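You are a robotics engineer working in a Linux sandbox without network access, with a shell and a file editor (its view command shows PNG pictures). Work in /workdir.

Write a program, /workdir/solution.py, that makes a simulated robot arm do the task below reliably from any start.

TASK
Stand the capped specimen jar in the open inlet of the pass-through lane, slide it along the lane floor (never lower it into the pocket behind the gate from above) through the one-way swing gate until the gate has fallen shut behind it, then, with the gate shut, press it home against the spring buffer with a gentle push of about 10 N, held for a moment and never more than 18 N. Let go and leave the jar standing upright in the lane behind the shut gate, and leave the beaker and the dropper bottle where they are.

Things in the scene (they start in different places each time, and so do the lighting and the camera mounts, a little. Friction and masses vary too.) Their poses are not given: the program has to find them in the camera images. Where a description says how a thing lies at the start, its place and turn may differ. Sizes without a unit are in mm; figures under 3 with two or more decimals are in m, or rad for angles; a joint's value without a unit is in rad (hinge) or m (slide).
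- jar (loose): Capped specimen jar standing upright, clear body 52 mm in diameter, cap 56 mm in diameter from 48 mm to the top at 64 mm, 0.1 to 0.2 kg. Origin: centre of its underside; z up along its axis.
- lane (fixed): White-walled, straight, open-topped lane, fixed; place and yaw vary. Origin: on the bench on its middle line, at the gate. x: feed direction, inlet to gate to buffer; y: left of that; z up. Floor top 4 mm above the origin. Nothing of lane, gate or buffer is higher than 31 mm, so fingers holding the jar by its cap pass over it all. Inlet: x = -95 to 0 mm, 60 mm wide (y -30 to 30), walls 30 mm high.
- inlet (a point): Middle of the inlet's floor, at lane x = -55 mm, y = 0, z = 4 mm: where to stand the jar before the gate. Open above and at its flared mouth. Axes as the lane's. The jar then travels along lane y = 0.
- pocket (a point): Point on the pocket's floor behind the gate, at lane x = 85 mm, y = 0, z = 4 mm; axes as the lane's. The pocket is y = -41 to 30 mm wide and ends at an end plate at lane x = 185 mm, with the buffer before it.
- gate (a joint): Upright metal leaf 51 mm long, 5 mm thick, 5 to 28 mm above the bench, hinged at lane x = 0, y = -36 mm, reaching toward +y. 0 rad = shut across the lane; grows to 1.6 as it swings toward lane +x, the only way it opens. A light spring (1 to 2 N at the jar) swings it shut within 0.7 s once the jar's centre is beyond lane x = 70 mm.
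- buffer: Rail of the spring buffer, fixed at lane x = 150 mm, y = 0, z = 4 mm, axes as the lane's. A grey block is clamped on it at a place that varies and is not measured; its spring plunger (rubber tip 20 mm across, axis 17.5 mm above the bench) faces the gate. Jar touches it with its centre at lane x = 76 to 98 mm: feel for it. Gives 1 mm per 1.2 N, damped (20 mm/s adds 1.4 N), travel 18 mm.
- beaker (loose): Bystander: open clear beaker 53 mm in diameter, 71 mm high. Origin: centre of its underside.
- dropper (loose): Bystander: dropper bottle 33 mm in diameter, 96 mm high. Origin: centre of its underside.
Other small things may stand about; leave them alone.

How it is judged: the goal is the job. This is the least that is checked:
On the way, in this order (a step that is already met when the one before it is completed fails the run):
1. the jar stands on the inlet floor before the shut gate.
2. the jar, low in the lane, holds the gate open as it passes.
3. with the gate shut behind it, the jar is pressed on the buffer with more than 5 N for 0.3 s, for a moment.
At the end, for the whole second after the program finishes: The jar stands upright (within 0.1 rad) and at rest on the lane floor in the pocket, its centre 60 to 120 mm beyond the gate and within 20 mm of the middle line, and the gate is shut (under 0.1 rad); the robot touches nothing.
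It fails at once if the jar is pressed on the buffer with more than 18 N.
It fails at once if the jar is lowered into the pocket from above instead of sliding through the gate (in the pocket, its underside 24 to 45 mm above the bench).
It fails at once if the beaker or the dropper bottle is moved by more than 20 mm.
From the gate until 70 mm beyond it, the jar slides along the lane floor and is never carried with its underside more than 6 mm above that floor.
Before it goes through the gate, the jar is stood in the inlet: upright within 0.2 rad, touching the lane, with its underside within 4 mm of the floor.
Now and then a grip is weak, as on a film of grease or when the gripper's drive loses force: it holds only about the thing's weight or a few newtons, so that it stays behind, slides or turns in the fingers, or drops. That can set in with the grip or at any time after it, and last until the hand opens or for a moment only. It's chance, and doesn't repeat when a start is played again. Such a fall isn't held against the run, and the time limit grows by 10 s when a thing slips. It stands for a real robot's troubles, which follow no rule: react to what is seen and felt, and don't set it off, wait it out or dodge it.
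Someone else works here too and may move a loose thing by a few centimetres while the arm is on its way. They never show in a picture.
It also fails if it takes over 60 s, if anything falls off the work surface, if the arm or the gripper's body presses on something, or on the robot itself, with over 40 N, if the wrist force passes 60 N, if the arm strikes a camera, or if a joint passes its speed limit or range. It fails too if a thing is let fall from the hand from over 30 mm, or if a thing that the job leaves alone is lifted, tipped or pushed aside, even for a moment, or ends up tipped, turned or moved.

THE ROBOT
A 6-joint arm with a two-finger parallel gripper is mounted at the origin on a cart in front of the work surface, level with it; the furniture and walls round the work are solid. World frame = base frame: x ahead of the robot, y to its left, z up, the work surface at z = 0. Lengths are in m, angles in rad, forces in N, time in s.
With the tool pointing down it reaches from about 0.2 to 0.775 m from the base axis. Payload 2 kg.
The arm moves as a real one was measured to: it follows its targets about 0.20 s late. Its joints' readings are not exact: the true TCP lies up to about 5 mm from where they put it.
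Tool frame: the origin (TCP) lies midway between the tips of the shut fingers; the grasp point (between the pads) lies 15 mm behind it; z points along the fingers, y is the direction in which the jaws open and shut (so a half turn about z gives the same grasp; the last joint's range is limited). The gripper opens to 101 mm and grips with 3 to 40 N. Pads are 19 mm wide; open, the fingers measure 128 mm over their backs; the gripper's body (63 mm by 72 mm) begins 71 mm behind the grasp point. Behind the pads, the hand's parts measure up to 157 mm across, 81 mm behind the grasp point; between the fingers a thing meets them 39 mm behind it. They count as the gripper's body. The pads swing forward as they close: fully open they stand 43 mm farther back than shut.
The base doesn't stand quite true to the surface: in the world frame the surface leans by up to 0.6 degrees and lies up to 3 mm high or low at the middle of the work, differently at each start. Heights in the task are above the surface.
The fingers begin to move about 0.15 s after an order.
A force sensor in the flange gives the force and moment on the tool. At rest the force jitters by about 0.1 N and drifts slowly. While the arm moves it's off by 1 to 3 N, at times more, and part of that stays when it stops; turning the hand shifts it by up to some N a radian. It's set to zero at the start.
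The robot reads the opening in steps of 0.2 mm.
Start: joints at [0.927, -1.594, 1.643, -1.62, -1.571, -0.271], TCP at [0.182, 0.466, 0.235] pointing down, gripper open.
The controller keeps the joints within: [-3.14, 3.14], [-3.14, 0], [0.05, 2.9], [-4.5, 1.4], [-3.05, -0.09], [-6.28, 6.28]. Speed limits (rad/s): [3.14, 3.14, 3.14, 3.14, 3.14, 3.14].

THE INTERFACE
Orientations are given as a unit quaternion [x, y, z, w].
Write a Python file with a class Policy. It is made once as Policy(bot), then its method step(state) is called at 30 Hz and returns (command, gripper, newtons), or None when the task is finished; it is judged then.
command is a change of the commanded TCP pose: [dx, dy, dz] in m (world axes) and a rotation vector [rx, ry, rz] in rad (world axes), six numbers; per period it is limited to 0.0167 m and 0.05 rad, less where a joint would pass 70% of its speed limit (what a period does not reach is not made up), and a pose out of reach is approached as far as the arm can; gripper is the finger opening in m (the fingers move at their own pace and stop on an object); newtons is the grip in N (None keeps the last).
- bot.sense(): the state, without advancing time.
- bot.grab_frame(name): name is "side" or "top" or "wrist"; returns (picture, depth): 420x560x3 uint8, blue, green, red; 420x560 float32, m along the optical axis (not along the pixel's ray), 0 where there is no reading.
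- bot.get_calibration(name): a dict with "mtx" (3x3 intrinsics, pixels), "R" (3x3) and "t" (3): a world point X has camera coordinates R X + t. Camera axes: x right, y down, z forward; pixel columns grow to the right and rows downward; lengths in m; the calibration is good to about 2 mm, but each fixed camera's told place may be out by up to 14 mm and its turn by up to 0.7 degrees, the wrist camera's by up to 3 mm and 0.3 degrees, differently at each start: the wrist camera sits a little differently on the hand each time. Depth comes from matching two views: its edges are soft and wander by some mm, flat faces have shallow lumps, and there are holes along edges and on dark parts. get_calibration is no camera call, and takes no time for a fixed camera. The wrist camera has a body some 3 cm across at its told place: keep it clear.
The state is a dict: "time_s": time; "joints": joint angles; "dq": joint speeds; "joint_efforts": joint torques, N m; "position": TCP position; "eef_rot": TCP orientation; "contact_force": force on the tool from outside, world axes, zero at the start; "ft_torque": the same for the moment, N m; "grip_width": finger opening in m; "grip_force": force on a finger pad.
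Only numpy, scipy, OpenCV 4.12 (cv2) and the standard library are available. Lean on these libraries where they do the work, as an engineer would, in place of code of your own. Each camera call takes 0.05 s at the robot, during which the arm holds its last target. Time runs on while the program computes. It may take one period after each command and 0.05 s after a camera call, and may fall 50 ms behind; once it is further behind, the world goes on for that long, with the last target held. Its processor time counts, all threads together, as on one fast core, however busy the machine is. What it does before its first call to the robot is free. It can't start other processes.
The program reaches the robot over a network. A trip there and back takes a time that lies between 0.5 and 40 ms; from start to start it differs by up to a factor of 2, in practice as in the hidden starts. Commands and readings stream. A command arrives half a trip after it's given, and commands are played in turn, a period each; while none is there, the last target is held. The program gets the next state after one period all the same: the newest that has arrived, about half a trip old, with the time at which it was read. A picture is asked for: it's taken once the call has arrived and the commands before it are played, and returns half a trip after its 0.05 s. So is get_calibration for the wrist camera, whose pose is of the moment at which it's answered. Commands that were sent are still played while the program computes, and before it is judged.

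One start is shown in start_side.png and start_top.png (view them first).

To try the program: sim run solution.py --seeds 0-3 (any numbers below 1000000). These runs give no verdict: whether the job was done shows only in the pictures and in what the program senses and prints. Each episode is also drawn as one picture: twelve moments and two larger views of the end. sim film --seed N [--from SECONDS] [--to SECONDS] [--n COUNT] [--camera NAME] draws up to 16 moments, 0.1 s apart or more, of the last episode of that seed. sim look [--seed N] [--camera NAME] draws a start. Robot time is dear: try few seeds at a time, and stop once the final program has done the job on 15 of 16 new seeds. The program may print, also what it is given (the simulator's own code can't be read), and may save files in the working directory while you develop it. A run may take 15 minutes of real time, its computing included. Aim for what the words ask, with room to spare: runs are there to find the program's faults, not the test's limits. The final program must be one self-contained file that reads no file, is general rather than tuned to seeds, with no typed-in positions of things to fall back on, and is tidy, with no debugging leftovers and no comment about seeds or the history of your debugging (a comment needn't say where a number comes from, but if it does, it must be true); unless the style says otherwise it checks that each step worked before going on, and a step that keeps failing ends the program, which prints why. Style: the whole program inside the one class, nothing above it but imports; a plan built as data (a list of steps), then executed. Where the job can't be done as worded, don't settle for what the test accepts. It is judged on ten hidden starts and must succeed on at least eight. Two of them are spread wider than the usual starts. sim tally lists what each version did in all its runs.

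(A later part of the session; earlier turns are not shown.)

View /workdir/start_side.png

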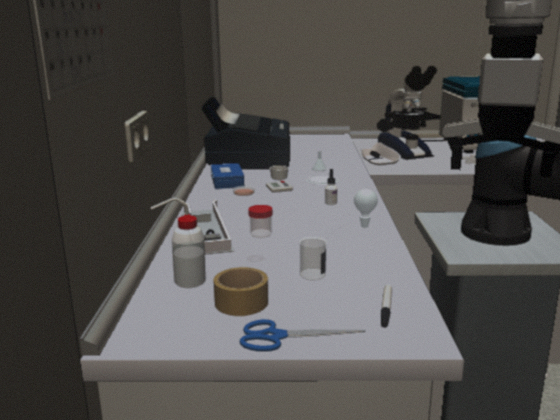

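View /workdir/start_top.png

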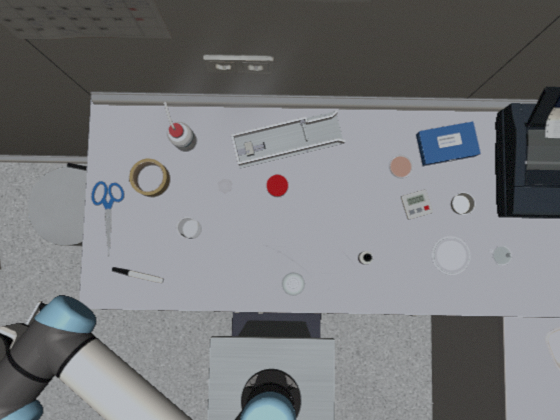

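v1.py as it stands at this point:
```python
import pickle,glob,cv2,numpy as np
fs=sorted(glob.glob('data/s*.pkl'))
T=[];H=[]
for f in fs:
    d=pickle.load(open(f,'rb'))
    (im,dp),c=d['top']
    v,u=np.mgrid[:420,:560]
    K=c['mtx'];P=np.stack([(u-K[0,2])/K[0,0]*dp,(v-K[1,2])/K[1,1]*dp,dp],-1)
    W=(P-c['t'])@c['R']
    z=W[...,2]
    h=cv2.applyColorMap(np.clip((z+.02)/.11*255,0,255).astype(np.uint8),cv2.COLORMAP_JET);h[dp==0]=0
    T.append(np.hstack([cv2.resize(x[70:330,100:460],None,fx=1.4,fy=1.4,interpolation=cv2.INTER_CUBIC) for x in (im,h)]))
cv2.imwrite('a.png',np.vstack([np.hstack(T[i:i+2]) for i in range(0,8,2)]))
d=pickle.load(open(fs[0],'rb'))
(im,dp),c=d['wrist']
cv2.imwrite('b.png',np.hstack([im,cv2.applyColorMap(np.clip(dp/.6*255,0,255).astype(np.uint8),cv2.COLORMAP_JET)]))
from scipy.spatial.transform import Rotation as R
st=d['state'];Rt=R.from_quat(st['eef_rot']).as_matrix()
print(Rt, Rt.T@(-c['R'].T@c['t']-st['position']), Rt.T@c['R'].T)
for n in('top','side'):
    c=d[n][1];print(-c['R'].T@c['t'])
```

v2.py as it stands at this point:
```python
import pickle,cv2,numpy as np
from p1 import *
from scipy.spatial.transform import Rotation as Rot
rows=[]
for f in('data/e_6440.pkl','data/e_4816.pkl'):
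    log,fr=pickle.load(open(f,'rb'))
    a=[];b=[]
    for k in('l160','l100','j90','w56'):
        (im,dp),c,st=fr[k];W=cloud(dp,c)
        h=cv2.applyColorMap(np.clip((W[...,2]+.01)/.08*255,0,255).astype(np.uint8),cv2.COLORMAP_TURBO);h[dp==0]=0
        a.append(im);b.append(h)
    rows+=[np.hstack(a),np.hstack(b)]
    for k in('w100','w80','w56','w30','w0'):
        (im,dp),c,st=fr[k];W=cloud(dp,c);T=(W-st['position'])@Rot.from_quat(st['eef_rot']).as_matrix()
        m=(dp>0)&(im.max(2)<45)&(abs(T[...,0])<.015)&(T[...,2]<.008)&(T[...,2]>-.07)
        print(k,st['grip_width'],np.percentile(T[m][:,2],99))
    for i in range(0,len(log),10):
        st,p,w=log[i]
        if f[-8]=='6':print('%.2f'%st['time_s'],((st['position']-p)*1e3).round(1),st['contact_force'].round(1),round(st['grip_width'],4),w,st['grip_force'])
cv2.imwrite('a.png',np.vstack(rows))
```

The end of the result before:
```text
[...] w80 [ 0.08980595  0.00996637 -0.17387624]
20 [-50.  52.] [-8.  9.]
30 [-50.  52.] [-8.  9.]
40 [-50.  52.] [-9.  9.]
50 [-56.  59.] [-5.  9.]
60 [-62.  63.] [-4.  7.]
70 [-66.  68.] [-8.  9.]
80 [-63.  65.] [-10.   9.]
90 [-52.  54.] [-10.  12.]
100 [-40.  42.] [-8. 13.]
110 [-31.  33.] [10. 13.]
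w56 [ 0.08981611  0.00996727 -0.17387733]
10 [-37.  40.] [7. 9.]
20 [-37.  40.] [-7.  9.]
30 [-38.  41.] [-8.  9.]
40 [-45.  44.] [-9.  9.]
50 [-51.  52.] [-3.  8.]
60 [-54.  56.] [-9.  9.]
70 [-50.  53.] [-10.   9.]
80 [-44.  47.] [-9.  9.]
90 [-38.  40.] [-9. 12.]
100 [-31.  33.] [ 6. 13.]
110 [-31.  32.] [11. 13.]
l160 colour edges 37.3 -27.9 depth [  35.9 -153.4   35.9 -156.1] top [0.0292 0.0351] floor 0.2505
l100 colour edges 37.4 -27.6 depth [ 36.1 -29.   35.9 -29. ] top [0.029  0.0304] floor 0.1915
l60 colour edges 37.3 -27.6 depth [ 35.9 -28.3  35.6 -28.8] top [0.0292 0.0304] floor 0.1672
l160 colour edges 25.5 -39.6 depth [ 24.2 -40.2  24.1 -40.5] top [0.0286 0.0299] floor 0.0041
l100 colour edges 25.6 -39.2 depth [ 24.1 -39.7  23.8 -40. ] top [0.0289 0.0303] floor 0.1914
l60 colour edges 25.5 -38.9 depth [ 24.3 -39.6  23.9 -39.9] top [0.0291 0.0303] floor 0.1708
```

```bash
cd /workdir; cat > solution.py <<'E'
from collections import deque
from types import SimpleNamespace

import cv2
import numpy as np
from scipy import ndimage, optimize, sparse
from scipy.sparse.csgraph import dijkstra
from scipy.spatial.transform import Rotation


class Policy:
    """Feeds the specimen jar through the lane's gate and presses it on the buffer.

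    The jar is held by its cap with the jaws along the lane, so that a finger
    pushes it, and is carried low, round what stands in the way. The plan is a
    list of steps. Each is a generator of arm commands that checks its own
    result and raises Fault if it is wrong; the jar is then put down, found
    again, and the plan is rebuilt from where it stands.
    Units are m, rad, N and s. "Yaw" is the heading of the tool's x axis.
    """

    class Fault(Exception):
        """A step did not work."""

    DT = 1 / 30
    MAX_FAULTS = 4              # of any one step

    # The jar
    CAP_RADIUS = 0.028
    CAP_HEIGHT = 0.016
    JAR_HEIGHT = 0.064

    # The lane, in its own frame
    FLOOR = 0.004
    MOUTH_X = -0.140            # the jar is lined up here, clear of the flare
    INLET_X = -0.055
    PAST_GATE_X = 0.074
    LAST_TOUCH_X = 0.098
    HINGE_Y = -0.036
    BUFFER_STIFFNESS = 1200.0
    OUTLINE = np.array([        # middle lines of walls, end plate and shut gate
        [[-0.080, 0.032], [0.187, 0.032]],
        [[-0.080, -0.032], [-0.010, -0.032]],
        [[-0.010, -0.043], [0.187, -0.043]],
        [[0.187, -0.043], [0.187, 0.032]],
        [[0.0, -0.036], [0.0, 0.015]]])

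    # The hand
    WIDE_OPEN = 0.100
    OPEN = 0.082
    GRIP_FORCE = 35.0
    GRIP_HEIGHT = 0.029         # TCP above the jar's underside
    TRAVEL_Z = 0.170
    # Outlines of the hand at the jar: (reach from its axis, height above the jar's underside)
    LOADED_HAND = ((0.028, 0.0), (0.042, 0.036), (0.058, 0.068))
    OPEN_HAND = ((0.055, 0.036), (0.070, 0.076))

    CARRY_LIFT = 0.014
    FLOOR_FORCE = 2.0
    PRESS_FORCE = 10.0
    PRESS_TIME = 0.8

    # The height map of the space that the arm can reach
    MAP_CORNER = np.array([0.0, -0.80])
    MAP_CELL = 0.004
    MAP_SHAPE = (240, 400)

    def __init__(self, bot):
        self.bot = bot
        self.state = None
        self.forces = deque(maxlen=8)
        self.target = None      # commanded TCP position
        self.yaw = None         # commanded yaw
        self.opening = self.WIDE_OPEN
        self.lane = None        # x, y, yaw
        self.bench = None       # plane z = a x + b y + c, about the lane
        self.obstacles = None   # height map without the jar
        self.jar = None         # middle of the cap's top, as last seen
        self.hold = None        # how the jar sits in the hand, while it is held
        self.unloaded = None    # force reading while the held jar touches nothing
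        self.pressed = False
        self.routine = self.execute([
            ("survey the bench", self.survey),
            ("measure the lane", self.measure_lane),
            ("find the jar", self.find_jar),
        ] + self.plan_from("bench"))

    def step(self, state):
        self.state = state
        self.forces.append(np.array(state["contact_force"]))
        command = next(self.routine, None)
        return None if command is None else (command, self.opening, self.GRIP_FORCE)

    # ------------------------------------------------------------------ plan

    def plan_from(self, place):
        """The steps that remain when the jar stands free at the given place."""
        grasp = [("grasp the jar", self.grasp)]
        fetch = [("lift the jar", self.lift),
                 ("carry the jar to the lane", self.carry),
                 ("bring the jar into the inlet", self.enter_inlet),
                 ("stand the jar on the floor", self.set_down)]
        feed = [("slide the jar through the gate", self.slide),
                ("let the gate fall shut", self.await_gate),
                ("press the jar on the buffer", self.press),
                ("ease off the buffer", self.ease_off),
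                ("let go", self.let_go)]
        check = [("check the result", self.check_result)]
        return {"bench": grasp + fetch + feed + check,
                "lane": grasp + feed + check,
                "home": check}[place]

    def execute(self, plan):
        self.read_pose()
        faults = {}
        while plan:
            name, action = plan.pop(0)
            try:
                yield from action()
            except self.Fault as fault:
                faults[name] = faults.get(name, 0) + 1
                print(f"{self.state['time_s']:.1f} s: could not {name}: {fault}")
                if faults[name] >= self.MAX_FAULTS:
                    print(f"Giving up: failed {faults[name]} times to {name}.")
                    return
                if action in (self.survey, self.measure_lane):
                    plan.insert(0, (name, action))
                else:
                    plan = [("put the jar down", self.abandon_grip),
                            ("find the jar", self.find_jar)]
                continue
            if action == self.find_jar:
                plan = self.plan_from(self.place_of_jar())
        print(f"Done after {self.state['time_s']:.1f} s.")

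    def place_of_jar(self):
        x, y = self.to_lane(self.jar)
        if not (self.INLET_X - 0.010 < x < 0.130 and abs(y) < 0.020):
            return "bench"
        return "home" if self.pressed and x > 0.062 else "lane"

    # ----------------------------------------------------------------- steps

    def survey(self):
        """Rough places of the lane, the jar and all else, from the top camera."""
        yield from self.wait(0.1)
        view = self.look("top")
        heights = self.height_map(view)
        self.lane = self.match_lane(heights, np.radians(np.arange(0, 360, 3)))
        cap = self.find_cap(view)
        self.jar = None if cap is None else cap.top
        # From this far, thin things read about half as tall as they are.
        self.obstacles = self.without_jar(heights + np.clip(heights, 0, 0.035), self.jar)

    def measure_lane(self):
        """The lane's exact pose from the wrist camera; the survey is shifted to suit."""
        above = np.r_[self.from_lane(0.010, 0), self.TRAVEL_Z]
        yield from self.travel(above, self.feed_yaw())
        view = self.look("wrist")
        rough = self.lane
        found = self.match_lane(self.height_map(view), rough[2] + np.radians([-6, -3, 0, 3, 6]))
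        self.lane = self.fit_lane(view, found, free_yaw=True)
        self.bench = view.bench
        shift = self.lane[:2] - rough[:2]
        self.obstacles = ndimage.shift(self.obstacles, shift / self.MAP_CELL, order=0)
        if self.jar is not None:
            self.jar[:2] += shift
        self.add_obstacles(view, self.find_cap(view))

    def find_jar(self):
        """Look down on where the jar was last seen; failing that, ask the top camera."""
        if self.jar is not None:
            in_lane = self.place_of_jar() != "bench"
            yaw = self.feed_yaw() if in_lane else self.grasp_yaw()
            if np.linalg.norm(self.jar[:2] - self.target[:2]) > 0.040:
                yield from self.rise(self.TRAVEL_Z)
                yield from self.travel(np.r_[self.jar[:2], self.TRAVEL_Z], yaw)
        else:
            yield from self.rise(self.TRAVEL_Z)
        view = self.look("wrist")
        cap = self.find_cap(view)
        if cap is None:
            cap = self.find_cap(self.look("top"))
            self.jar = None if cap is None else cap.top
            raise self.Fault("it is not under the hand")
        if cap.tilt > 0.25:
            raise self.Fault("it is not standing upright")
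        self.jar = cap.top
        self.add_obstacles(view, cap)

    def grasp(self):
        """Come down in stages, looking again at each, and close on the cap."""
        yaw = self.grasp_yaw() if self.place_of_jar() == "bench" else self.feed_yaw()
        self.opening = self.OPEN
        for _ in range(4):
            yield from self.travel(self.jar + [0, 0, 0.002], yaw, speed=0.25)
            if self.see_jar() < 0.012:
                break
        else:
            raise self.Fault("the jar keeps moving")
        down = [0, 0, self.GRIP_HEIGHT - self.JAR_HEIGHT]
        if np.linalg.norm(self.jar[:2] - self.target[:2]) > 0.004:
            yield from self.move(np.r_[self.jar[:2], self.target[2]], settle=False)
        yield from self.move(self.jar + down, speed=0.06, force_limit=10)
        if self.see_jar() > 0.005:
            raise self.Fault("the jar has moved")
        free_force = self.mean_force()

        self.opening = 0.045
        for _ in range(45):
            yield from self.wait(self.DT)
            if self.state["grip_force"] > 1 or self.state["grip_width"] < 0.048:
                break
        yield from self.wait(0.35)
        width = self.state["grip_width"]
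        if abs(width - 2 * self.CAP_RADIUS) > 0.003:
            raise self.Fault(f"the fingers stopped at {width * 1000:.0f} mm")
        view = self.look("wrist")
        cap = self.find_cap(view)
        if cap is None:
            raise self.Fault("the cap is not between the fingers")
        self.hold = SimpleNamespace(width=width, camera=view.camera, bench=view.bench, top=cap.top,
                                    offset=self.turn(cap.top - self.state["position"], -self.yaw))
        self.unloaded = free_force

    def lift(self):
        self.jar = self.held_jar()
        yield from self.move(self.target + [0, 0, self.CARRY_LIFT], speed=0.06, watch=self.feel_grip)
        self.check_grip()

    def carry(self):
        """Follow the lowest short route to the lane's mouth, watching the grip."""
        goal = self.from_lane(self.MOUTH_X, 0) - self.turn(self.hold.offset, self.feed_yaw())[:2]
        route, lifts = self.low_route(self.target[:2], goal)
        start_z = self.target[2] - self.CARRY_LIFT
        end_z = self.plane_z(self.bench, goal) + self.JAR_HEIGHT - self.hold.offset[2]
        path = np.c_[route, np.linspace(start_z, end_z, len(route)) + lifts]
        ticks = iter(range(1, 10 ** 6))

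        def watch():
            self.feel_grip()
            self.jar = self.held_jar()
            if next(ticks) % 12 == 0:
                self.check_grip()

        yield from self.follow(path, self.feed_yaw(), speed=0.22, watch=watch)
        yield from self.settle()

    def enter_inlet(self):
        """Line the jar up with the lane, as both appear in one picture, and go in."""
        self.hold.offset = self.turn(self.check_grip().top - self.hold.top, 0) * 0 + self.hold.offset
        view = self.look("wrist")
        self.lane = self.fit_lane(view, self.lane, free_yaw=False)
        self.remeasure_hold(view)
        yield from self.move(self.hand_at(self.MOUTH_X, self.target[2]), settle=False)
        yield from self.move(self.hand_at(self.INLET_X, self.target[2]), speed=0.08,
                             force_limit=8, watch=self.feel_grip)
        self.check_grip()

    def set_down(self):
        """Lower the jar until the floor is felt."""
        view = self.look("wrist")
        self.lane = self.fit_lane(view, self.lane, free_yaw=False)
        self.remeasure_hold(view)
        jar = self.held_jar()
        gap = jar[2] - self.JAR_HEIGHT - self.plane_z(view.bench, jar) - self.FLOOR
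        floor_z = self.target[2] - gap
        yield from self.move(self.hand_at(self.INLET_X, floor_z + 0.0025), speed=0.05, force_limit=10)
        yield from self.wait(0.2)
        self.unloaded = self.mean_force()
        while self.load()[2] < self.FLOOR_FORCE + 0.5:
            if self.target[2] < floor_z - 0.005:
                raise self.Fault("no floor was felt")
            self.feel_grip()
            yield self.command(self.target - [0, 0, 0.003 * self.DT])
        yield self.command(np.r_[self.target[:2], self.state["position"][2]])
        yield from self.wait(0.4)
        self.check_grip()

    def slide(self, to_x=PAST_GATE_X):
        """Push the jar along the floor until the gate can swing back behind it."""
        ticks = 0
        while (remaining := to_x - self.commanded_x()) > 0.0001:
            ticks += 1
            if abs(self.load()[0]) > 12:
                raise self.Fault("the jar is stuck")
            yield self.glide(min(0.035, 0.003 * ticks, 0.004 + 3 * remaining))
            if ticks % 25 == 0:
                self.check_grip()

    def await_gate(self):
        for _ in range(3):
            for _ in range(27):
                yield self.glide(0)
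            self.check_grip()
            angle = self.gate_angle(self.look("wrist"))
            if angle is not None and angle < 0.08:
                return
            if self.load()[0] > -6:
                yield from self.slide(self.commanded_x() + 0.002)
        raise self.Fault("the gate stays open")

    def press(self):
        """Feel for the buffer, build up the push and hold it."""
        rest = self.load(len(self.forces))[0]
        limit = self.LAST_TOUCH_X + 0.013
        held = 0.0
        for _ in range(round(10 / self.DT)):
            push = rest - self.load()[0]
            if push > 4:
                # The spring's travel bounds the push too, should the sensor drift.
                x = self.to_lane(self.held_jar())[0]
                if limit > self.LAST_TOUCH_X + 0.0129:
                    limit = min(limit, x + (14 - push) / self.BUFFER_STIFFNESS) - 0.0002
            held = held + self.DT if push > self.PRESS_FORCE - 1.5 else max(0.0, held - self.DT)
            if held >= self.PRESS_TIME:
                self.check_grip()
                self.pressed = True
                return
            speed = np.clip(0.0014 * (self.PRESS_FORCE - push), -0.010, 0.010)
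            yield self.glide(min(speed, 3 * (limit - self.commanded_x())))
        raise self.Fault("the push did not build up")

    def ease_off(self):
        """Draw back until the spring is slack, so that it cannot throw the jar."""
        slack_x = self.commanded_x() - self.PRESS_FORCE / self.BUFFER_STIFFNESS - 0.002
        while self.commanded_x() > max(slack_x, self.PAST_GATE_X - 0.002):
            yield self.glide(-0.015, watch=False)
        yield from self.wait(0.3)

    def let_go(self):
        if self.hold is not None:
            self.jar = self.held_jar()
        self.hold = None
        self.opening = self.OPEN
        for _ in range(45):
            yield from self.wait(self.DT)
            if self.state["grip_width"] > self.OPEN - 0.004:
                break
        else:
            raise self.Fault("the fingers do not open")
        yield from self.rise(self.target[2] + 0.060 if self.target[2] < 0.1 else 0)

    def check_result(self):
        yield from self.wait(0.1)
        view = self.look("wrist")
        cap = self.find_cap(view)
        if cap is None or cap.tilt > 0.1:
            raise self.Fault("the jar is not standing under the hand")
        x, y = self.to_lane(cap.top)
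        angle = self.gate_angle(view)
        if not (0.060 < x < 0.120 and abs(y) < 0.020 and angle is not None and angle < 0.1):
            self.pressed = False
            raise self.Fault("the jar is not in the pocket behind a shut gate")

    def abandon_grip(self):
        """After a fault: relieve any push, stand a jar that is still held, and let go."""
        if self.hold is not None:
            yield from self.wait(0.2)
            self.jar = self.held_jar()
            if self.state["grip_width"] > 0.048:
                yield from self.relieve()
        yield from self.let_go()

    def relieve(self):
        in_lane = self.place_of_jar() != "bench"
        while in_lane and self.load()[0] < -3.5 and self.commanded_x() > self.to_lane(self.jar)[0] - 0.014:
            yield self.glide(-0.015, watch=False)
        view = self.look("wrist")
        cap = self.find_cap(view)
        if cap is not None:
            gap = cap.top[2] - self.JAR_HEIGHT - self.plane_z(view.bench, cap.top) - self.FLOOR * in_lane
            if gap > 0.002:
                self.hold = None
                yield from self.move(self.target - [0, 0, gap - 0.001], speed=0.03, force_limit=5)

    # ----------------------------------------------------------- the held jar

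    def held_jar(self):
        return self.state["position"] + self.turn(self.hold.offset, self.yaw)

    def commanded_x(self):
        return self.to_lane(self.target + self.turn(self.hold.offset, self.yaw))[0]

    def hand_at(self, x, z):
        """TCP position that puts the held jar on the lane's middle line at x."""
        return np.r_[self.from_lane(x, 0) - self.turn(self.hold.offset, self.yaw)[:2], z]

    def remeasure_hold(self, view):
        cap = self.find_cap(view)
        if cap is None:
            raise self.Fault("the jar is gone from the hand")
        self.hold.offset = self.turn(cap.top - self.state["position"], -self.yaw)

    def feel_grip(self):
        if abs(self.state["grip_width"] - self.hold.width) > 0.002:
            raise self.Fault(f"the grip changed to {self.state['grip_width'] * 1000:.0f} mm")

    def check_grip(self):
        """Compare the cap's place in the wrist picture with that at the grasp."""
        self.feel_grip()
        cap = self.find_cap(self.look("wrist", self.hold.camera, self.hold.bench))
        if cap is None:
            raise self.Fault("the jar is gone from the hand")
        slip = np.linalg.norm(cap.top - self.hold.top)
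        if slip > 0.004 or cap.tilt > 0.09:
            raise self.Fault(f"the jar slipped {slip * 1000:.0f} mm and leans {cap.tilt:.2f} rad")
        return cap

    def see_jar(self):
        """Update the place of the free jar; returns how far it is from the last one."""
        cap = self.find_cap(self.look("wrist"))
        if cap is None:
            raise self.Fault("the jar is out of sight")
        moved = np.linalg.norm(cap.top[:2] - self.jar[:2])
        self.jar = cap.top
        return moved

    # ---------------------------------------------------------------- motion

    def read_pose(self):
        self.target = np.array(self.state["position"])
        x_axis = Rotation.from_quat(self.state["eef_rot"]).apply([1, 0, 0])
        self.yaw = np.arctan2(x_axis[1], x_axis[0]) % (2 * np.pi)

    def command(self, position, yaw=None):
        yaw = self.yaw if yaw is None else yaw
        change = np.r_[position - self.target, 0, 0, yaw - self.yaw]
        self.target, self.yaw = np.array(position), yaw
        return change

    def wait(self, seconds):
        for _ in range(round(seconds / self.DT)):
            yield np.zeros(6)

    def settle(self):
        yield from self.wait(0.25)
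        for _ in range(15):
            if np.linalg.norm(self.state["position"] - self.target) < 0.0004:
                break
            yield np.zeros(6)

    def follow(self, path, yaw=None, speed=0.1, force_limit=25, watch=None):
        """Run along a polyline from the present target, easing in and out."""
        path = np.vstack([self.target, path])
        along = np.r_[0, np.cumsum(np.linalg.norm(np.diff(path, axis=0), axis=1))]
        first_yaw, turn = self.yaw, 0 if yaw is None else yaw - self.yaw
        cruise = max(along[-1] / speed, abs(turn) / 1.1, 0.1) / self.DT
        ramp = np.hanning(9 + round(20 * speed))
        rate = np.convolve(np.ones(int(np.ceil(cruise))), ramp)
        before = self.mean_force()
        for share in np.cumsum(rate) / rate.sum():
            if np.linalg.norm(self.mean_force(3) - before) > force_limit:
                yield self.command(self.state["position"])
                raise self.Fault("the hand met something")
            if watch:
                watch()
            point = [np.interp(share * along[-1], along, axis) for axis in path.T]
            yield self.command(np.array(point), first_yaw + share * turn)

    def move(self, position, yaw=None, settle=True, **limits):
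        yield from self.follow([position], yaw, **limits)
        if settle:
            yield from self.settle()

    def travel(self, position, yaw, speed=0.35):
        """A move through free air, after which target and arm must agree."""
        yield from self.move(position, yaw, speed=speed, force_limit=30)
        if np.linalg.norm(self.state["position"] - self.target) > 0.003:
            self.read_pose()

    def rise(self, z):
        if z > self.target[2] + 0.001:
            yield from self.move(np.r_[self.target[:2], z], speed=0.2)

    def glide(self, speed, watch=True):
        """One period along the lane: bear lightly on the floor and yield to the walls."""
        if watch:
            self.feel_grip()
        _, side, up = self.load()
        y = self.to_lane(self.target + self.turn(self.hold.offset, self.yaw))[1]
        across = 0.0005 * (side - np.clip(side, -3, 3)) - 1.0 * y
        rise = 0.0002 * (up - self.FLOOR_FORCE)
        velocity = self.turn([speed, np.clip(across, -0.004, 0.004), np.clip(rise, -0.001, 0.003)],
                             self.lane[2])
        velocity[2] += self.bench[:2] @ velocity[:2]
        return self.command(self.target + velocity * self.DT)

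    def mean_force(self, samples=8):
        return np.mean(list(self.forces)[-samples:], axis=0)

    def load(self, samples=3):
        """Force on the held jar from outside, along the lane's axes."""
        return self.turn(self.mean_force(samples) - self.unloaded, -self.lane[2])

    # -------------------------------------------------------------- geometry

    @staticmethod
    def turn(vectors, angle):
        """2D or 3D vectors turned about the vertical."""
        vectors = np.asarray(vectors, float)
        c, s, n = np.cos(angle), np.sin(angle), vectors.shape[-1]
        return vectors @ np.array([[c, s, 0], [-s, c, 0], [0, 0, 1]])[:n, :n]

    @staticmethod
    def plane_z(plane, points):
        return points[..., :2] @ plane[:2] + plane[2]

    def to_lane(self, points, lane=None):
        lane = self.lane if lane is None else lane
        return self.turn(points[..., :2] - lane[:2], -lane[2])

    def from_lane(self, x, y):
        return self.lane[:2] + self.turn([x, y], self.lane[2])

    def on_lane(self, points, margin):
        x, y = np.moveaxis(self.to_lane(points), -1, 0)
        return (abs(x - 0.045) < 0.145 + margin) & (abs(y + 0.003) < 0.043 + margin)

    def feed_yaw(self):
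        """Jaws along the lane, with the wrist camera on the robot's side."""
        return self.lane[2] % np.pi + np.pi / 2

    # ------------------------------------------------------- obstacles, routes

    def cell_centres(self, stride=1):
        cells = np.moveaxis(np.indices(self.MAP_SHAPE), 0, -1)[::stride, ::stride]
        return self.MAP_CORNER + (cells + 0.5) * self.MAP_CELL

    def height_map(self, view):
        """Mean height above the bench of the points in each cell; 0 where none is seen."""
        keep = view.scene & (view.height < 0.25)
        cells = np.floor((view.points[keep][:, :2] - self.MAP_CORNER) / self.MAP_CELL).astype(int)
        inside = np.all((cells >= 0) & (cells < self.MAP_SHAPE), axis=1)
        index = np.ravel_multi_index(cells[inside].T, self.MAP_SHAPE)
        size = np.prod(self.MAP_SHAPE)
        total = np.bincount(index, view.height[keep][inside], size)
        count = np.bincount(index, minlength=size)
        return (total / np.maximum(count, 1)).reshape(self.MAP_SHAPE).astype(np.float32)

    def without_jar(self, heights, jar, radius=0.045):
        heights = cv2.medianBlur(heights, 3)
        heights[abs(heights) < 0.010] = 0
        if jar is not None:
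            heights[np.linalg.norm(self.cell_centres() - jar[:2], axis=-1) < radius] = 0
        return heights

    def add_obstacles(self, view, cap):
        heights = self.height_map(view)
        if cap is not None:
            # The jar's blurred edge trails off behind it, as seen from the camera.
            away = cap.top[:2] - view.eye[:2]
            reach = self.JAR_HEIGHT / (view.eye[2] - cap.top[2])
            for share in np.linspace(0, reach, 4):
                spot = cap.top[:2] + share * away
                heights[np.linalg.norm(self.cell_centres() - spot, axis=-1) < 0.036] = 0
        heights = self.without_jar(heights, None)
        self.obstacles = np.where(heights > 0, np.maximum(self.obstacles, heights), self.obstacles)

    def grasp_yaw(self):
        """The yaw nearest the lane's at which the open fingers have room."""
        around = self.cell_centres() - self.jar[:2]
        near = (np.linalg.norm(around, axis=-1) < 0.12) & (self.obstacles > 0.03)
        around, heights = around[near], self.obstacles[near]

        def cost(yaw):
            local = np.abs(self.turn(around, -yaw))
            room = 0.025
            for reach, above in self.OPEN_HAND:
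                outside = np.maximum(local[heights > above] - [0.014, reach], 0)
                room = np.linalg.norm(outside, axis=1).min(initial=room)
            return 0.004 * abs(yaw - self.feed_yaw()) - room

        return min([self.feed_yaw(), *np.radians(np.arange(90, 271, 10))], key=cost)

    def low_route(self, start, goal):
        """Points from start to goal, and how high the jar must be lifted at each."""
        stride, margin = 2, 0.016
        cell = stride * self.MAP_CELL
        heights = self.obstacles.copy()
        heights[self.on_lane(self.cell_centres(), 0.012)] = 0
        lift = np.full(self.MAP_SHAPE, self.CARRY_LIFT, np.float32)
        for reach, above in self.LOADED_HAND:
            size = 2 * round((reach + margin) / self.MAP_CELL) + 1
            disc = cv2.getStructuringElement(cv2.MORPH_ELLIPSE, (size, size))
            lift = np.maximum(lift, cv2.dilate(heights, disc) - above + 0.012)
        over_lane = self.on_lane(self.cell_centres(), self.CAP_RADIUS + 0.006)
        lift[over_lane] = np.maximum(lift[over_lane], 0.060)

        centres = self.cell_centres(stride)
        radius = np.linalg.norm(centres, axis=-1)
        shunned = ndimage.binary_dilation(self.obstacles < -0.05, iterations=12)[::stride, ::stride]
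        shunned |= (radius < 0.28) | (radius > 0.76)
        toll = 1 + 150 * (lift[::stride, ::stride] - self.CARRY_LIFT) + 30 * shunned
        toll = (toll + ndimage.gaussian_filter(toll, 2)).ravel()
        node = np.arange(toll.size).reshape(radius.shape)
        links = [(node[:-1], node[1:]), (node[:, :-1], node[:, 1:]),
                 (node[:-1, :-1], node[1:, 1:]), (node[:-1, 1:], node[1:, :-1])]
        a, b = (np.concatenate([link[end].ravel() for link in links]) for end in (0, 1))
        centres = centres.reshape(-1, 2)
        weight = np.linalg.norm(centres[a] - centres[b], axis=1) * (toll[a] + toll[b])
        first, last = (np.linalg.norm(centres - end, axis=1).argmin() for end in (start, goal))
        _, towards_goal = dijkstra(sparse.csr_matrix((weight, (a, b)), (toll.size, toll.size)),
                                   directed=False, indices=last, return_predecessors=True)
        nodes = [first]
        while nodes[-1] != last:
            nodes.append(towards_goal[nodes[-1]])

        route = np.vstack([[start] * 8, centres[nodes], [goal] * 8])
        route = ndimage.gaussian_filter1d(route, 2, axis=0, mode="nearest")
        cells = ((route - self.MAP_CORNER) / self.MAP_CELL).astype(int)
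        lifts = ndimage.maximum_filter1d(lift[tuple(cells.T)], 3)
        along = np.r_[0, np.cumsum(np.linalg.norm(np.diff(route, axis=0), axis=1))]
        return route, np.max(lifts - 1.5 * abs(along[:, None] - along), axis=1)

    # ---------------------------------------------------------------- vision

    def look(self, name, camera=None, bench=None):
        """A picture with its points in the world and their heights above the bench."""
        picture, depth = self.bot.grab_frame(name)
        camera = camera or self.bot.get_calibration(name)
        rows, columns = np.indices(depth.shape, np.float32)
        pixels = np.dstack([columns, rows, np.ones_like(rows)])
        rays = pixels @ (np.linalg.inv(camera["mtx"]).T @ camera["R"]).astype(np.float32)
        eye = -camera["R"].T @ camera["t"]
        points = eye.astype(np.float32) + rays * depth[..., None]
        view = SimpleNamespace(picture=picture, valid=depth > 0, camera=camera, eye=eye,
                               rays=rays, points=points, bench=bench)
        if bench is None:
            robot = points[..., 2] > (0.27 if name == "top" else self.state["position"][2])
            if name == "wrist":
                robot &= np.linalg.norm(points[..., :2] - self.target[:2], axis=-1) < 0.09
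            robot = cv2.dilate(np.uint8(robot & view.valid), np.ones((11, 11)))
            view.scene = view.valid & (robot == 0)
            view.bench = self.fit_bench(points[::4, ::4][view.scene[::4, ::4]], name)
        view.height = points[..., 2] - self.plane_z(view.bench, points)
        return view

    def fit_bench(self, points, name):
        points = points[abs(points[:, 2]) < 0.035].astype(float)
        tolerances = (0.015, 0.008, 0.005, 0.004)
        if name == "wrist":
            near = np.linalg.norm(points[:, :2] - self.target[:2], axis=1) < 0.25
            points = points[near & ~self.on_lane(points, 0.02)]
            tolerances = (0.006, 0.003, 0.002)
        else:
            points = points[np.linalg.norm(points[:, :2], axis=1) > 0.28]
        if len(points) < 200:
            raise self.Fault("the bench is out of sight")
        terms = np.c_[points[:, :2], np.ones(len(points))]
        plane = np.array([0, 0, np.median(points[:, 2])])
        for tolerance in tolerances:
            close = abs(terms @ plane - points[:, 2]) < tolerance
            plane = np.linalg.lstsq(terms[close], points[close, 2], rcond=None)[0]
        return plane

    def find_cap(self, view):
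        """The middle of the red cap's top and its tilt, or None."""
        blue, green, red = np.moveaxis(view.picture.astype(np.float32), -1, 0)
        mask = np.uint8(red > 1.7 * np.maximum(blue, green) + 4)
        count, labels, stats, _ = cv2.connectedComponentsWithStats(mask)
        for label in sorted(range(1, count), key=lambda k: -stats[k, cv2.CC_STAT_AREA]):
            if stats[label, cv2.CC_STAT_AREA] < 100:
                break
            blob = np.uint8(labels == label)
            inner = (cv2.erode(blob, np.ones((5, 5))) > 0) & view.valid
            if inner.sum() < 40:
                continue
            points = view.points[inner].astype(float)
            middle = np.median(points, axis=0)
            distance = (view.camera["R"] @ middle + view.camera["t"])[2]
            area = blob.sum() * (distance / view.camera["mtx"][0, 0]) ** 2
            if 0.3 < area / (np.pi * self.CAP_RADIUS ** 2) < 2 and area > 0.0014 \
                    and 0.02 < np.median(view.height[inner]) < (0.10 if self.hold is None else 0.25):
                return self.fit_cap(view, blob, points, middle)
        return None

    def fit_cap(self, view, blob, points, middle):
        """Height and tilt from the depth of the top; place from the red outline."""
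        face = points[np.linalg.norm(points[:, :2] - middle[:2], axis=1) < 0.016] - middle
        if len(face) < 20:
            return None
        plane = np.linalg.lstsq(np.c_[face[:, :2], np.ones(len(face))], face[:, 2], rcond=None)[0]
        top_z = middle[2] + plane[2]
        contours, _ = cv2.findContours(blob, cv2.RETR_EXTERNAL, cv2.CHAIN_APPROX_NONE)
        columns, rows = np.vstack(contours)[:, 0].T
        rays = view.rays[rows, columns]
        upper, lower = (view.eye[:2] + rays[:, :2] * (z - view.eye[2]) / rays[:, 2:]
                        for z in (top_z, top_z - self.CAP_HEIGHT))
        segments = np.stack([upper, lower], axis=1)

        def misses(centre):
            return self.distance_to_segments(centre, segments) - self.CAP_RADIUS

        centre = middle[:2]
        for scale in (0.003, 0.0007):
            centre = optimize.least_squares(misses, centre, loss="cauchy", f_scale=scale).x
        return SimpleNamespace(top=np.r_[centre, top_z], tilt=np.arctan(np.hypot(*plane[:2])))

    @staticmethod
    def distance_to_segments(points, segments):
        span = segments[:, 1] - segments[:, 0]
        relative = points[..., None, :] - segments[:, 0]
        share = np.clip((relative * span).sum(-1) / (span * span).sum(-1), 0, 1)
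        return np.linalg.norm(relative - share[..., None] * span, axis=-1)

    def match_lane(self, heights, yaws):
        """The lane pose whose outline best matches the ridges of a height map."""
        half, middle = 45, np.array([0.045, 0])
        heights = np.clip(heights, 0, 0.025)
        best_score, best = 0.4, None
        for yaw in yaws:
            drawing = np.zeros((2 * half + 1, 2 * half + 1), np.float32)
            lines = self.turn(self.OUTLINE - middle, yaw)[..., ::-1] / self.MAP_CELL + half
            cv2.polylines(drawing, np.int32(np.round(lines * 16)), False, 1, shift=4)
            template = cv2.GaussianBlur(drawing, (0, 0), 1) - cv2.GaussianBlur(drawing, (0, 0), 3)
            _, score, _, corner = cv2.minMaxLoc(cv2.matchTemplate(heights, template, cv2.TM_CCORR))
            if score > best_score:
                centre = self.MAP_CORNER + (np.array(corner[::-1]) + half + 0.5) * self.MAP_CELL
                best_score, best = score, np.r_[centre - self.turn(middle, yaw), yaw]
        if best is None:
            raise self.Fault("the lane is out of sight")
        return best

    def fit_lane(self, view, guess, free_yaw):
        """Refine a lane pose on the points at the height of the walls' tops."""
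        points = view.points[view.scene & (abs(view.height - 0.030) < 0.0035)][:, :2].astype(float)

        def misses(change):
            local = self.to_lane(points, guess + change * [1, 1, free_yaw])
            return self.distance_to_segments(local, self.OUTLINE).min(axis=1)

        points = points[misses(np.zeros(3)) < 0.009]
        if len(points) < 150:
            raise self.Fault("the lane's walls are out of sight")
        points = points[::1 + len(points) // 1500]
        fit = optimize.least_squares(misses, np.zeros(3), loss="soft_l1", f_scale=0.002)
        return guess + fit.x * [1, 1, free_yaw]

    def gate_angle(self, view):
        """The gate's angle if its leaf is seen across the lane, else None."""
        x, y = self.to_lane(view.points[view.scene & (abs(view.height - 0.027) < 0.004)]).T
        leaf = (abs(x) < 0.012) & (abs(y) < 0.014)
        if leaf.sum() < 25:
            return None
        return np.median(np.arctan2(x[leaf], y[leaf] - self.HINGE_Y))
E
sed -i '/self.hold.offset = self.turn(self.check_grip().top/c\        self.check_grip()' solution.py
cat > devtail.py <<'E'

import pickle, time as _t
_Base=Policy
class Policy(_Base):
    def __init__(s,bot):
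        s.log=[];s.frames=[];s.cur='';s.ev=[]
        for n in 'survey measure_lane find_jar grasp lift carry enter_inlet set_down slide await_gate press ease_off let_go check_result abandon_grip'.split():
            setattr(s,n,s.wrap(n,getattr(s,n)))
        super().__init__(bot)
    def wrap(s,n,f):
        def g(*a,**k):
            s.cur=n;s.ev.append('%s@%.1f'%(n,s.state['time_s']))
            yield from f(*a,**k)
        return g
    def look(s,name,*a):
        v=super().look(name,*a)
        dp=((v.points@v.camera['R'].T+v.camera['t'])[...,2]*v.valid*1e4).astype(np.uint16)
        s.frames.append((s.state['time_s'],s.cur,name,v.picture,dp,v.camera));return v
    def find_cap(s,v):
        c=super().find_cap(v)
        s.caps=getattr(s,'caps',[])+[(s.state['time_s'],s.cur,None if c is None else (c.top.copy(),c.tilt,None if s.hold is None or v.camera is not s.hold.camera else c.top-s.hold.top))]
        return c
    def fit_lane(s,*a,**k):
        r=super().fit_lane(*a,**k);s.ev.append('lane%s'%(r*[1e3,1e3,57.3]).round(1));return r
    def gate_angle(s,v):
        r=super().gate_angle(v);s.ev.append('gate=%s'%(r if r is None else round(r,3)));return r
    def low_route(s,*a):
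        r=super().low_route(*a);s.routes=getattr(s,'routes',[])+[(r,s.obstacles.copy())];s.ev.append('maxlift=%.0f'%(r[1].max()*1e3));return r
    def step(s,st):
        r=super().step(st)
        s.log.append(dict(st,cur=s.cur,target=s.target.copy(),load=None if s.unloaded is None else s.load(1),jl=None if s.hold is None else s.to_lane(s.held_jar())))
        if r is None or st['time_s']>58 and not hasattr(s,'saved'):
            s.saved=1
            print(' '.join(s.ev))
            pickle.dump(dict(log=s.log,frames=s.frames,caps=s.caps,routes=getattr(s,'routes',[]),lane=s.lane),open('/workdir/data/r_%d.pkl'%(s.lane[0]*1e4),'wb'));print('r_%d'%(s.lane[0]*1e4))
        return r
E
cat > off.py <<'E'
import pickle,glob,numpy as np,time,cv2
from solution import Policy
class Bot:
    def grab_frame(s,n):return s.f[0]
    def get_calibration(s,n):return s.f[1]
b=Bot();ims=[]
for f in sorted(glob.glob('data/s*.pkl')):
    d=pickle.load(open(f,'rb'));b.f=d['top'];p=Policy(b);p.state=d['state'];p.read_pose()
    t=time.time();list(p.survey());t1=time.time()
    r,l=p.low_route(p.jar[:2],p.from_lane(p.MOUTH_X,0))
    print(p.lane.round(3),p.jar.round(3),l.max(),np.degrees([p.grasp_yaw(),p.feed_yaw()]).round(),round(t1-t,2),round(time.time()-t1,2))
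    im=cv2.applyColorMap(np.clip((p.obstacles+.02)/.17*255,0,255).astype(np.uint8),cv2.COLORMAP_TURBO)
    for q,h in zip(r,l):cv2.circle(im,tuple(((q-p.MAP_CORNER)/p.MAP_CELL).astype(int)[::-1].tolist()),1,(255,255,255) if h<.016 else (0,0,255),-1)
    ims.append(im[::-1,::-1][20:200,50:350])
cv2.imwrite('a.png',cv2.resize(np.vstack([np.hstack(ims[i:i+2]) for i in range(0,8,2)]),None,fx=2.2,fy=2.2,interpolation=0))
for f in('data/e_6440.pkl','data/e_4816.pkl'):
    log,fr=pickle.load(open(f,'rb'));p.lane=fr['lane']
    for k in('l160','l100','l60','j160','j90','w56'):
        b.f=fr[k];p.state=fr[k][2];p.read_pose();t=time.time();v=p.look('wrist');t1=time.time()
        if k[0]=='l':
            g=p.match_lane(p.height_map(v),fr['lane'][2]+np.radians([-6,-3,0,3,6]));p.lane=p.fit_lane(v,g,True);print(k,g.round(4),p.lane.round(4),p.gate_angle(v),end=' ')
        print(p.find_cap(v),round(t1-t,3),round(time.time()-t1,3))
E
python3 off.py
```

View /workdir/a.png

```text
[ 0.644 -0.037  1.257] [0.448 0.254 0.071] 0.025592483580112457 [162. 162.] 0.17 0.03
[ 0.664 -0.159  1.623] [0.482 0.04  0.069] 0.05999999865889549 [183. 183.] 0.16 0.03
[ 0.614 -0.065  1.309] [ 0.464 -0.008  0.071] 0.05999999865889549 [165. 165.] 0.16 0.03
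[0.482 0.043 1.833] [0.369 0.362 0.059] 0.05999999865889549 [195. 195.] 0.15 0.03
[ 0.527 -0.066  1.414] [ 0.487 -0.258  0.052] 0.014000000432133675 [171. 171.] 0.17 0.03
[ 0.5   -0.087  1.518] [ 0.409 -0.293  0.071] 0.0454820916056633 [177. 177.] 0.16 0.03
[ 0.671 -0.038  1.414] [ 0.508 -0.094  0.062] 0.014000000432133675 [171. 171.] 0.15 0.03
[ 0.598 -0.041  1.309] [ 0.423 -0.273  0.057] 0.014000000432133675 [165. 165.] 0.15 0.03
l160 [ 0.6424 -0.0375  1.309 ] [ 0.6393 -0.0371  1.2796] 0.01220857365304058 None 0.02 0.041
l100 [ 0.6401 -0.0368  1.2566] [ 0.6391 -0.0372  1.2798] 0.025178350876425025 None 0.015 0.04
l60 [ 0.6401 -0.0408  1.2566] [ 0.6388 -0.0382  1.2792] 0.024780365287123702 None 0.014 0.052
namespace(top=array([0.44409172, 0.2553552 , 0.07102458]), tilt=np.float64(0.004632760657959823)) 0.016 0.008
namespace(top=array([0.44363807, 0.25551402, 0.07107875]), tilt=np.float64(0.006744489070843305)) 0.015 0.009
namespace(top=array([0.44374728, 0.25554452, 0.07109126]), tilt=np.float64(0.006840998561228593)) 0.019 0.009
l160 [0.4976 0.0225 1.8326] [0.4964 0.0223 1.8399] 0.04254404361564558 None 0.013 0.035
l100 [0.4976 0.0225 1.8326] [0.4964 0.0216 1.8399] 0.04942873622054462 None 0.013 0.037
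l60 [0.4976 0.0225 1.8326] [0.4965 0.0208 1.8389] 0.036307270822637405 None 0.015 0.038
namespace(top=array([0.38670679, 0.34635886, 0.06833772]), tilt=np.float64(0.009493285262484429)) 0.012 0.01
namespace(top=array([0.3854122 , 0.34602015, 0.06808991]), tilt=np.float64(0.007505340315442425)) 0.016 0.008
namespace(top=array([0.38534624, 0.34606202, 0.06818342]), tilt=np.float64(0.00730038177890149)) 0.013 0.01
```

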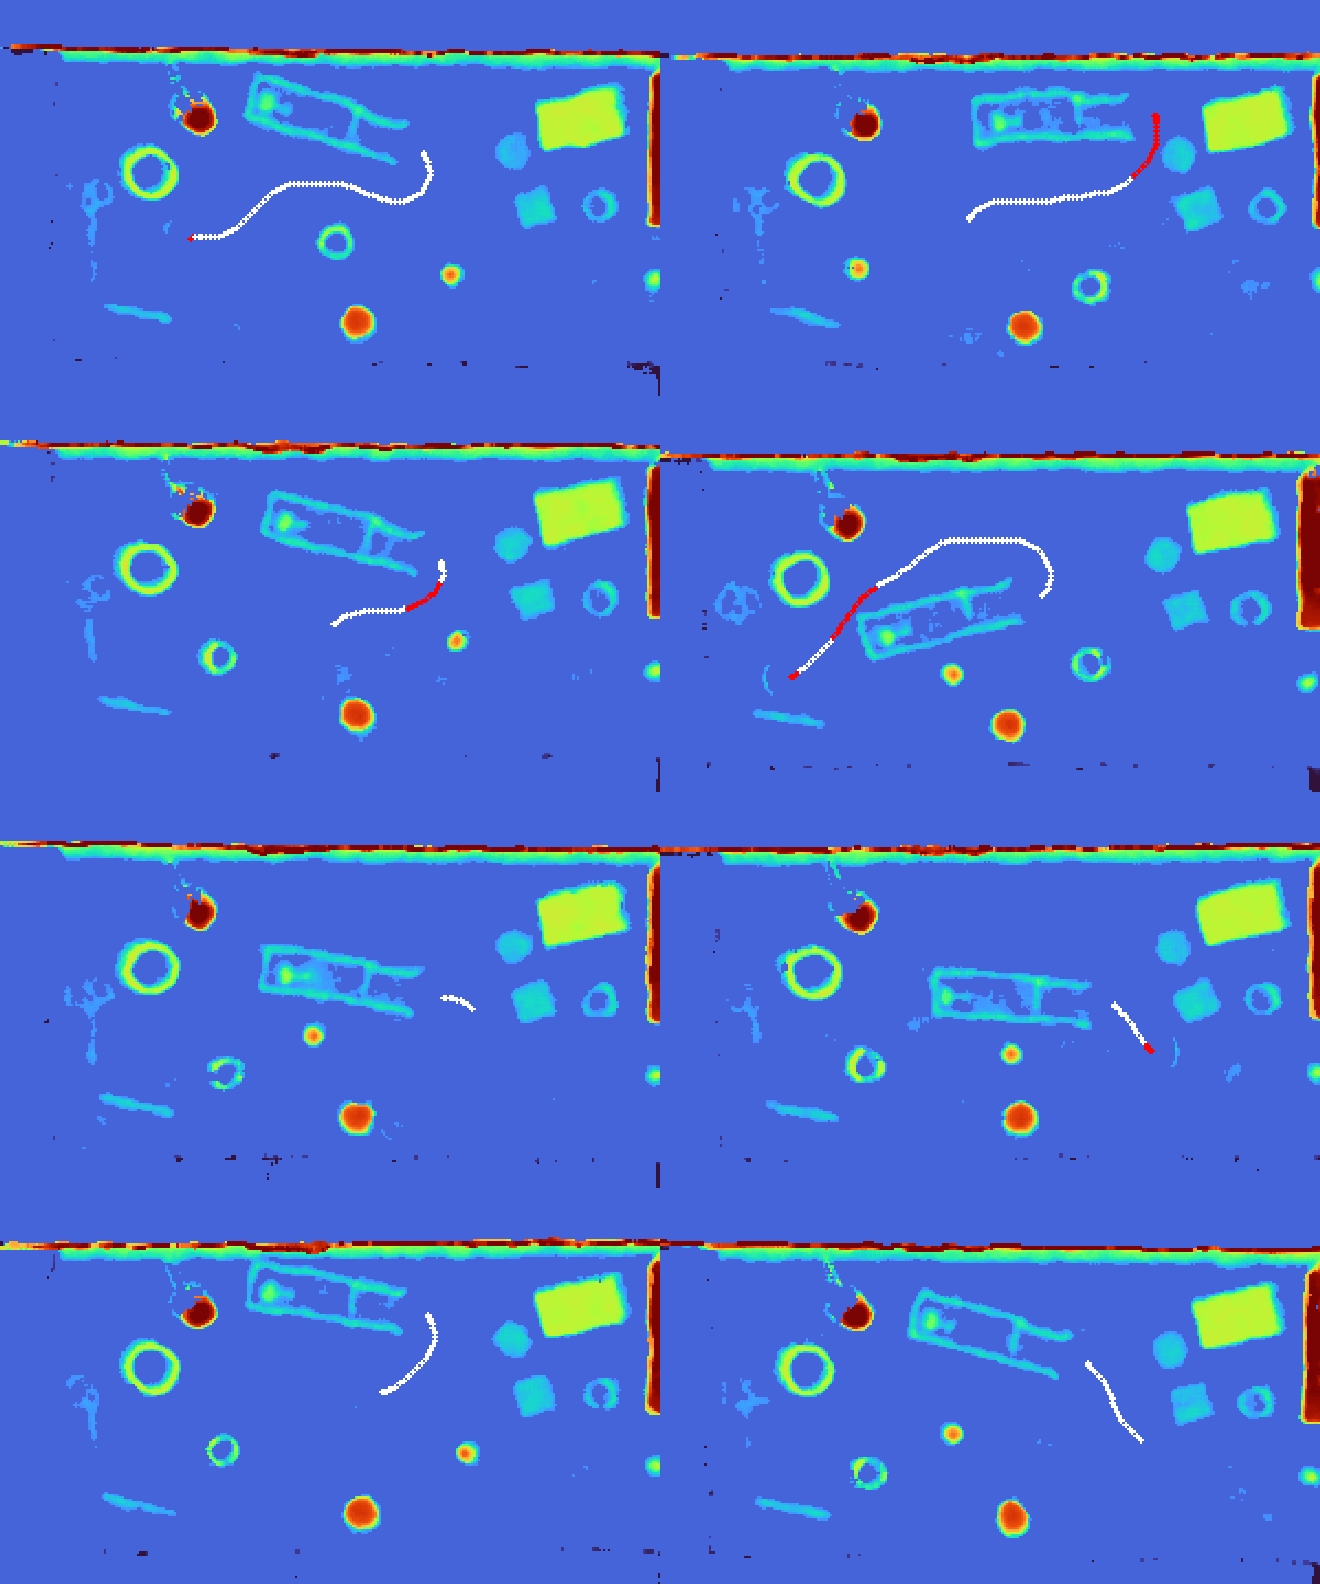

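```bash
cd /workdir; python3 - <<'E'
s=open('solution.py').read()
def rep(a,b,n=1):
    global s
    assert s.count(a)>=1,a
    s=s.replace(a,b)
rep('0.187','0.185')
rep('''        self.obstacles = self.without_jar(heights + np.clip(heights, 0, 0.035), self.jar)
''','''        others = self.without_jar(heights, view, cap)
        self.obstacles = others + np.minimum(others, 0.035)
        self.over_bench = ndimage.binary_erosion(
            ndimage.binary_closing(heights != 0, iterations=8), iterations=12)
''')
rep('''        self.jar = None         # middle''','''        self.over_bench = None  # cells of that map well inside the bench's edges
        self.jar = None         # middle''')
a=s.index('    def without_jar');b=s.index('    def grasp_yaw')
s=s[:a]+'''    def without_jar(self, heights, view, cap):
        """A height map rid of noise and of the jar, whose blurred edge trails off behind it."""
        heights = cv2.medianBlur(heights, 3)
        heights[heights < 0.008] = 0
        if cap is not None:
            trail = (cap.top - view.eye)[:2] * self.JAR_HEIGHT / (view.eye[2] - cap.top[2])
            segment = np.array([[cap.top[:2], cap.top[:2] + trail]])
            heights[self.distance_to_segments(self.cell_centres(), segment)[..., 0] < 0.040] = 0
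        return heights

    def add_obstacles(self, view, cap):
        self.obstacles = np.maximum(self.obstacles, self.without_jar(self.height_map(view), view, cap))

'''+s[b:]
rep('''        shunned = ndimage.binary_dilation(self.obstacles < -0.05, iterations=12)[::stride, ::stride]
        shunned |= (radius < 0.28) | (radius > 0.76)
        toll = 1 + 150 * (lift[::stride, ::stride] - self.CARRY_LIFT) + 30 * shunned
''','''        shunned = ~self.over_bench[::stride, ::stride] | (radius < 0.28) | (radius > 0.76)
        toll = 1 + 150 * (lift[::stride, ::stride] - self.CARRY_LIFT) + 30 * shunned
        toll += 2 * self.on_lane(centres, self.CAP_RADIUS + margin)
''')
rep("keep = view.scene & (view.height < 0.25)","keep = view.scene & (abs(view.height - 0.11) < 0.14)")
open('solution.py','w').write(s)
E
python3 off.py | cut -c1-130
cat > go.sh <<'E'
cat solution.py devtail.py > dev.py; sim run dev.py --seeds $1
E
sh go.sh 0-1
```

```text
[ 0.644 -0.037  1.257] [0.448 0.254 0.071] 0.014000000432133675 [162. 162.] 0.17 0.03
[ 0.664 -0.159  1.623] [0.482 0.04  0.069] 0.04431074857711792 [183. 183.] 0.16 0.03
[ 0.614 -0.065  1.309] [ 0.464 -0.008  0.071] 0.05999999865889549 [165. 165.] 0.16 0.03
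[0.482 0.047 1.833] [0.369 0.362 0.059] 0.05999999865889549 [195. 195.] 0.16 0.03
[ 0.527 -0.062  1.414] [ 0.487 -0.258  0.052] 0.014000000432133675 [171. 171.] 0.16 0.02
[ 0.5   -0.083  1.518] [ 0.409 -0.293  0.071] 0.014000000432133675 [177. 177.] 0.15 0.03
[ 0.671 -0.038  1.414] [ 0.508 -0.094  0.062] 0.014000000432133675 [171. 171.] 0.15 0.02
[ 0.598 -0.041  1.309] [ 0.423 -0.273  0.057] 0.014000000432133675 [165. 165.] 0.15 0.02
l160 [ 0.6401 -0.0368  1.2566] [ 0.6396 -0.0361  1.2792] -0.016868887974693172 None 0.019 0.04
l100 [ 0.6401 -0.0368  1.2566] [ 0.6395 -0.036   1.2796] -0.015687804434884656 None 0.017 0.039
l60 [ 0.6401 -0.0408  1.2566] [ 0.6388 -0.0382  1.2792] 0.02478015745636824 None 0.016 0.049
namespace(top=array([0.44409172, 0.2553552 , 0.07102458]), tilt=np.float64(0.004632760657959823)) 0.016 0.007
namespace(top=array([0.44363807, 0.25551402, 0.07107875]), tilt=np.float64(0.006744489070843305)) 0.017 0.009
namespace(top=array([0.44374728, 0.25554452, 0.07109126]), tilt=np.float64(0.006840998561228593)) 0.019 0.009
l160 [0.4976 0.0265 1.8326] [0.496  0.0237 1.8397] 0.0006685872886134957 None 0.017 0.042
l100 [0.4976 0.0265 1.8326] [0.496  0.0232 1.8397] 0.008842816063627043 None 0.015 0.04
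l60 [0.4976 0.0225 1.8326] [0.4962 0.0221 1.8389] -0.00097368979641786 None 0.016 0.037
namespace(top=array([0.38670679, 0.34635886, 0.06833772]), tilt=np.float64(0.009493285262484429)) 0.017 0.01
namespace(top=array([0.3854122 , 0.34602015, 0.06808991]), tilt=np.float64(0.007505340315442425)) 0.013 0.008
namespace(top=array([0.38534624, 0.34606202, 0.06818342]), tilt=np.float64(0.00730038177890149)) 0.012 0.01
seed 0: ran (32.82 s, 0.44 s of it while the program computed)
  peaks (forces smoothed over 0.04 s; joint_speed as a share of its limit): {'wrist_N': 10.18, 'joint_speed': 0.5}
  printed:
    Done after 31.3 s.
    survey@0.0 measure_lane@0.1 lane[639.8 -36.3  73.3] find_jar@3.2 grasp@5.2 lift@8.6 carry@9.6 maxlift=14 enter_inlet@13.3 lane[639.  -38.1  73.3] set_down@15.7 lane[638.8 -37.8  73.3] slide@18.6 await_gate@23.2 gate=0.07 press@24.1 ease_off@28.7 let_go@29.8 check_result@31.2 gate=0.056
    r_6388
seed 1: stopped at 57.28 s: the program stopped with an error, or used up its computing time (57.28 s, 0.34 s of it while the program computed)
  peaks (forces smoothed over 0.04 s; joint_speed as a share of its limit): {'wrist_N': 9.11, 'joint_speed': 0.53}
  printed:
    Traceback (most recent call last):
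      File "/workdir/dev.py", line 779, in step
        pickle.dump(dict(log=s.log,frames=s.frames,caps=s.caps,routes=getattr(s,'routes',[]),lane=s.lane),open('/workdir/data/r_%d.pkl'%(s.lane[0]*1e4),'wb'));print('r_%d'%(s.lane[0]*1e4))
        ~~~~~~~~~~~^^^^^^^^^^^^^^^^^^^^^^^^^^^^^^^^^^^^^^^^^^^^^^^^^^^^^^^^^^^^^^^^^^^^^^^^^^^^^^^^^^^^^^^^^^^^^^^^^^^^^^^^^^^^^^^^^^^^^^^^^^^^^^^^^^^^^^^^^^^
    OSError: [Errno 27] File too large
    29.1 s: could not let the gate fall shut: the gate stays open
    38.5 s: could not let the gate fall shut: the gate stays open
    47.9 s: could not let the gate fall shut: the gate stays open
    57.3 s: could not let the gate fall shut: the gate stays open
    Giving up: failed 4 times to let the gate fall shut.
    survey@0.0 measure_lane@0.1 lane[496.3  23.2 105.4] find_jar@3.2 grasp@5.2 lift@8.8 carry@9.7 maxlift=60 enter_inlet@14.7 lane[496.7  20.6 105.4] set_down@17.1 lane[496.4  21.2 105.4] slide@20.1 await_gate@24.8 gate=0.09 slide@25.7 gate=0.093 slide@27.1 gate=0.093 slide@28.6 abandon_grip@29.1 let_go@29.3 find_jar@30.9 grasp@30.9 slide@34.1 await_gate@34.1 gate=0.091 slide@35.1 gate=0.098 slide@36.6 gate=0.093 slide@38.0 abandon_grip@38.5 let_go@38.7 find_jar@40.3 grasp@40.3 slide@43.5 await_gate@43.5 gate=0.091 slide@44.5 gate=0.097 slide@45.9 gate=0.095 slide@47.4 abandon_grip@47.9 let_go@48.1 find_jar@49.7 grasp@49.7 slide@52.9 await_gate@52.9 gate=0.095 slide@53.9 gate=0.1 slide@55.3 gate=0.097 slide@56.7
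seed 0 drawn, picture: /workdir/pics/film_12_0.png
seed 1 drawn, picture: /workdir/pics/film_12_1.png
2 run
```

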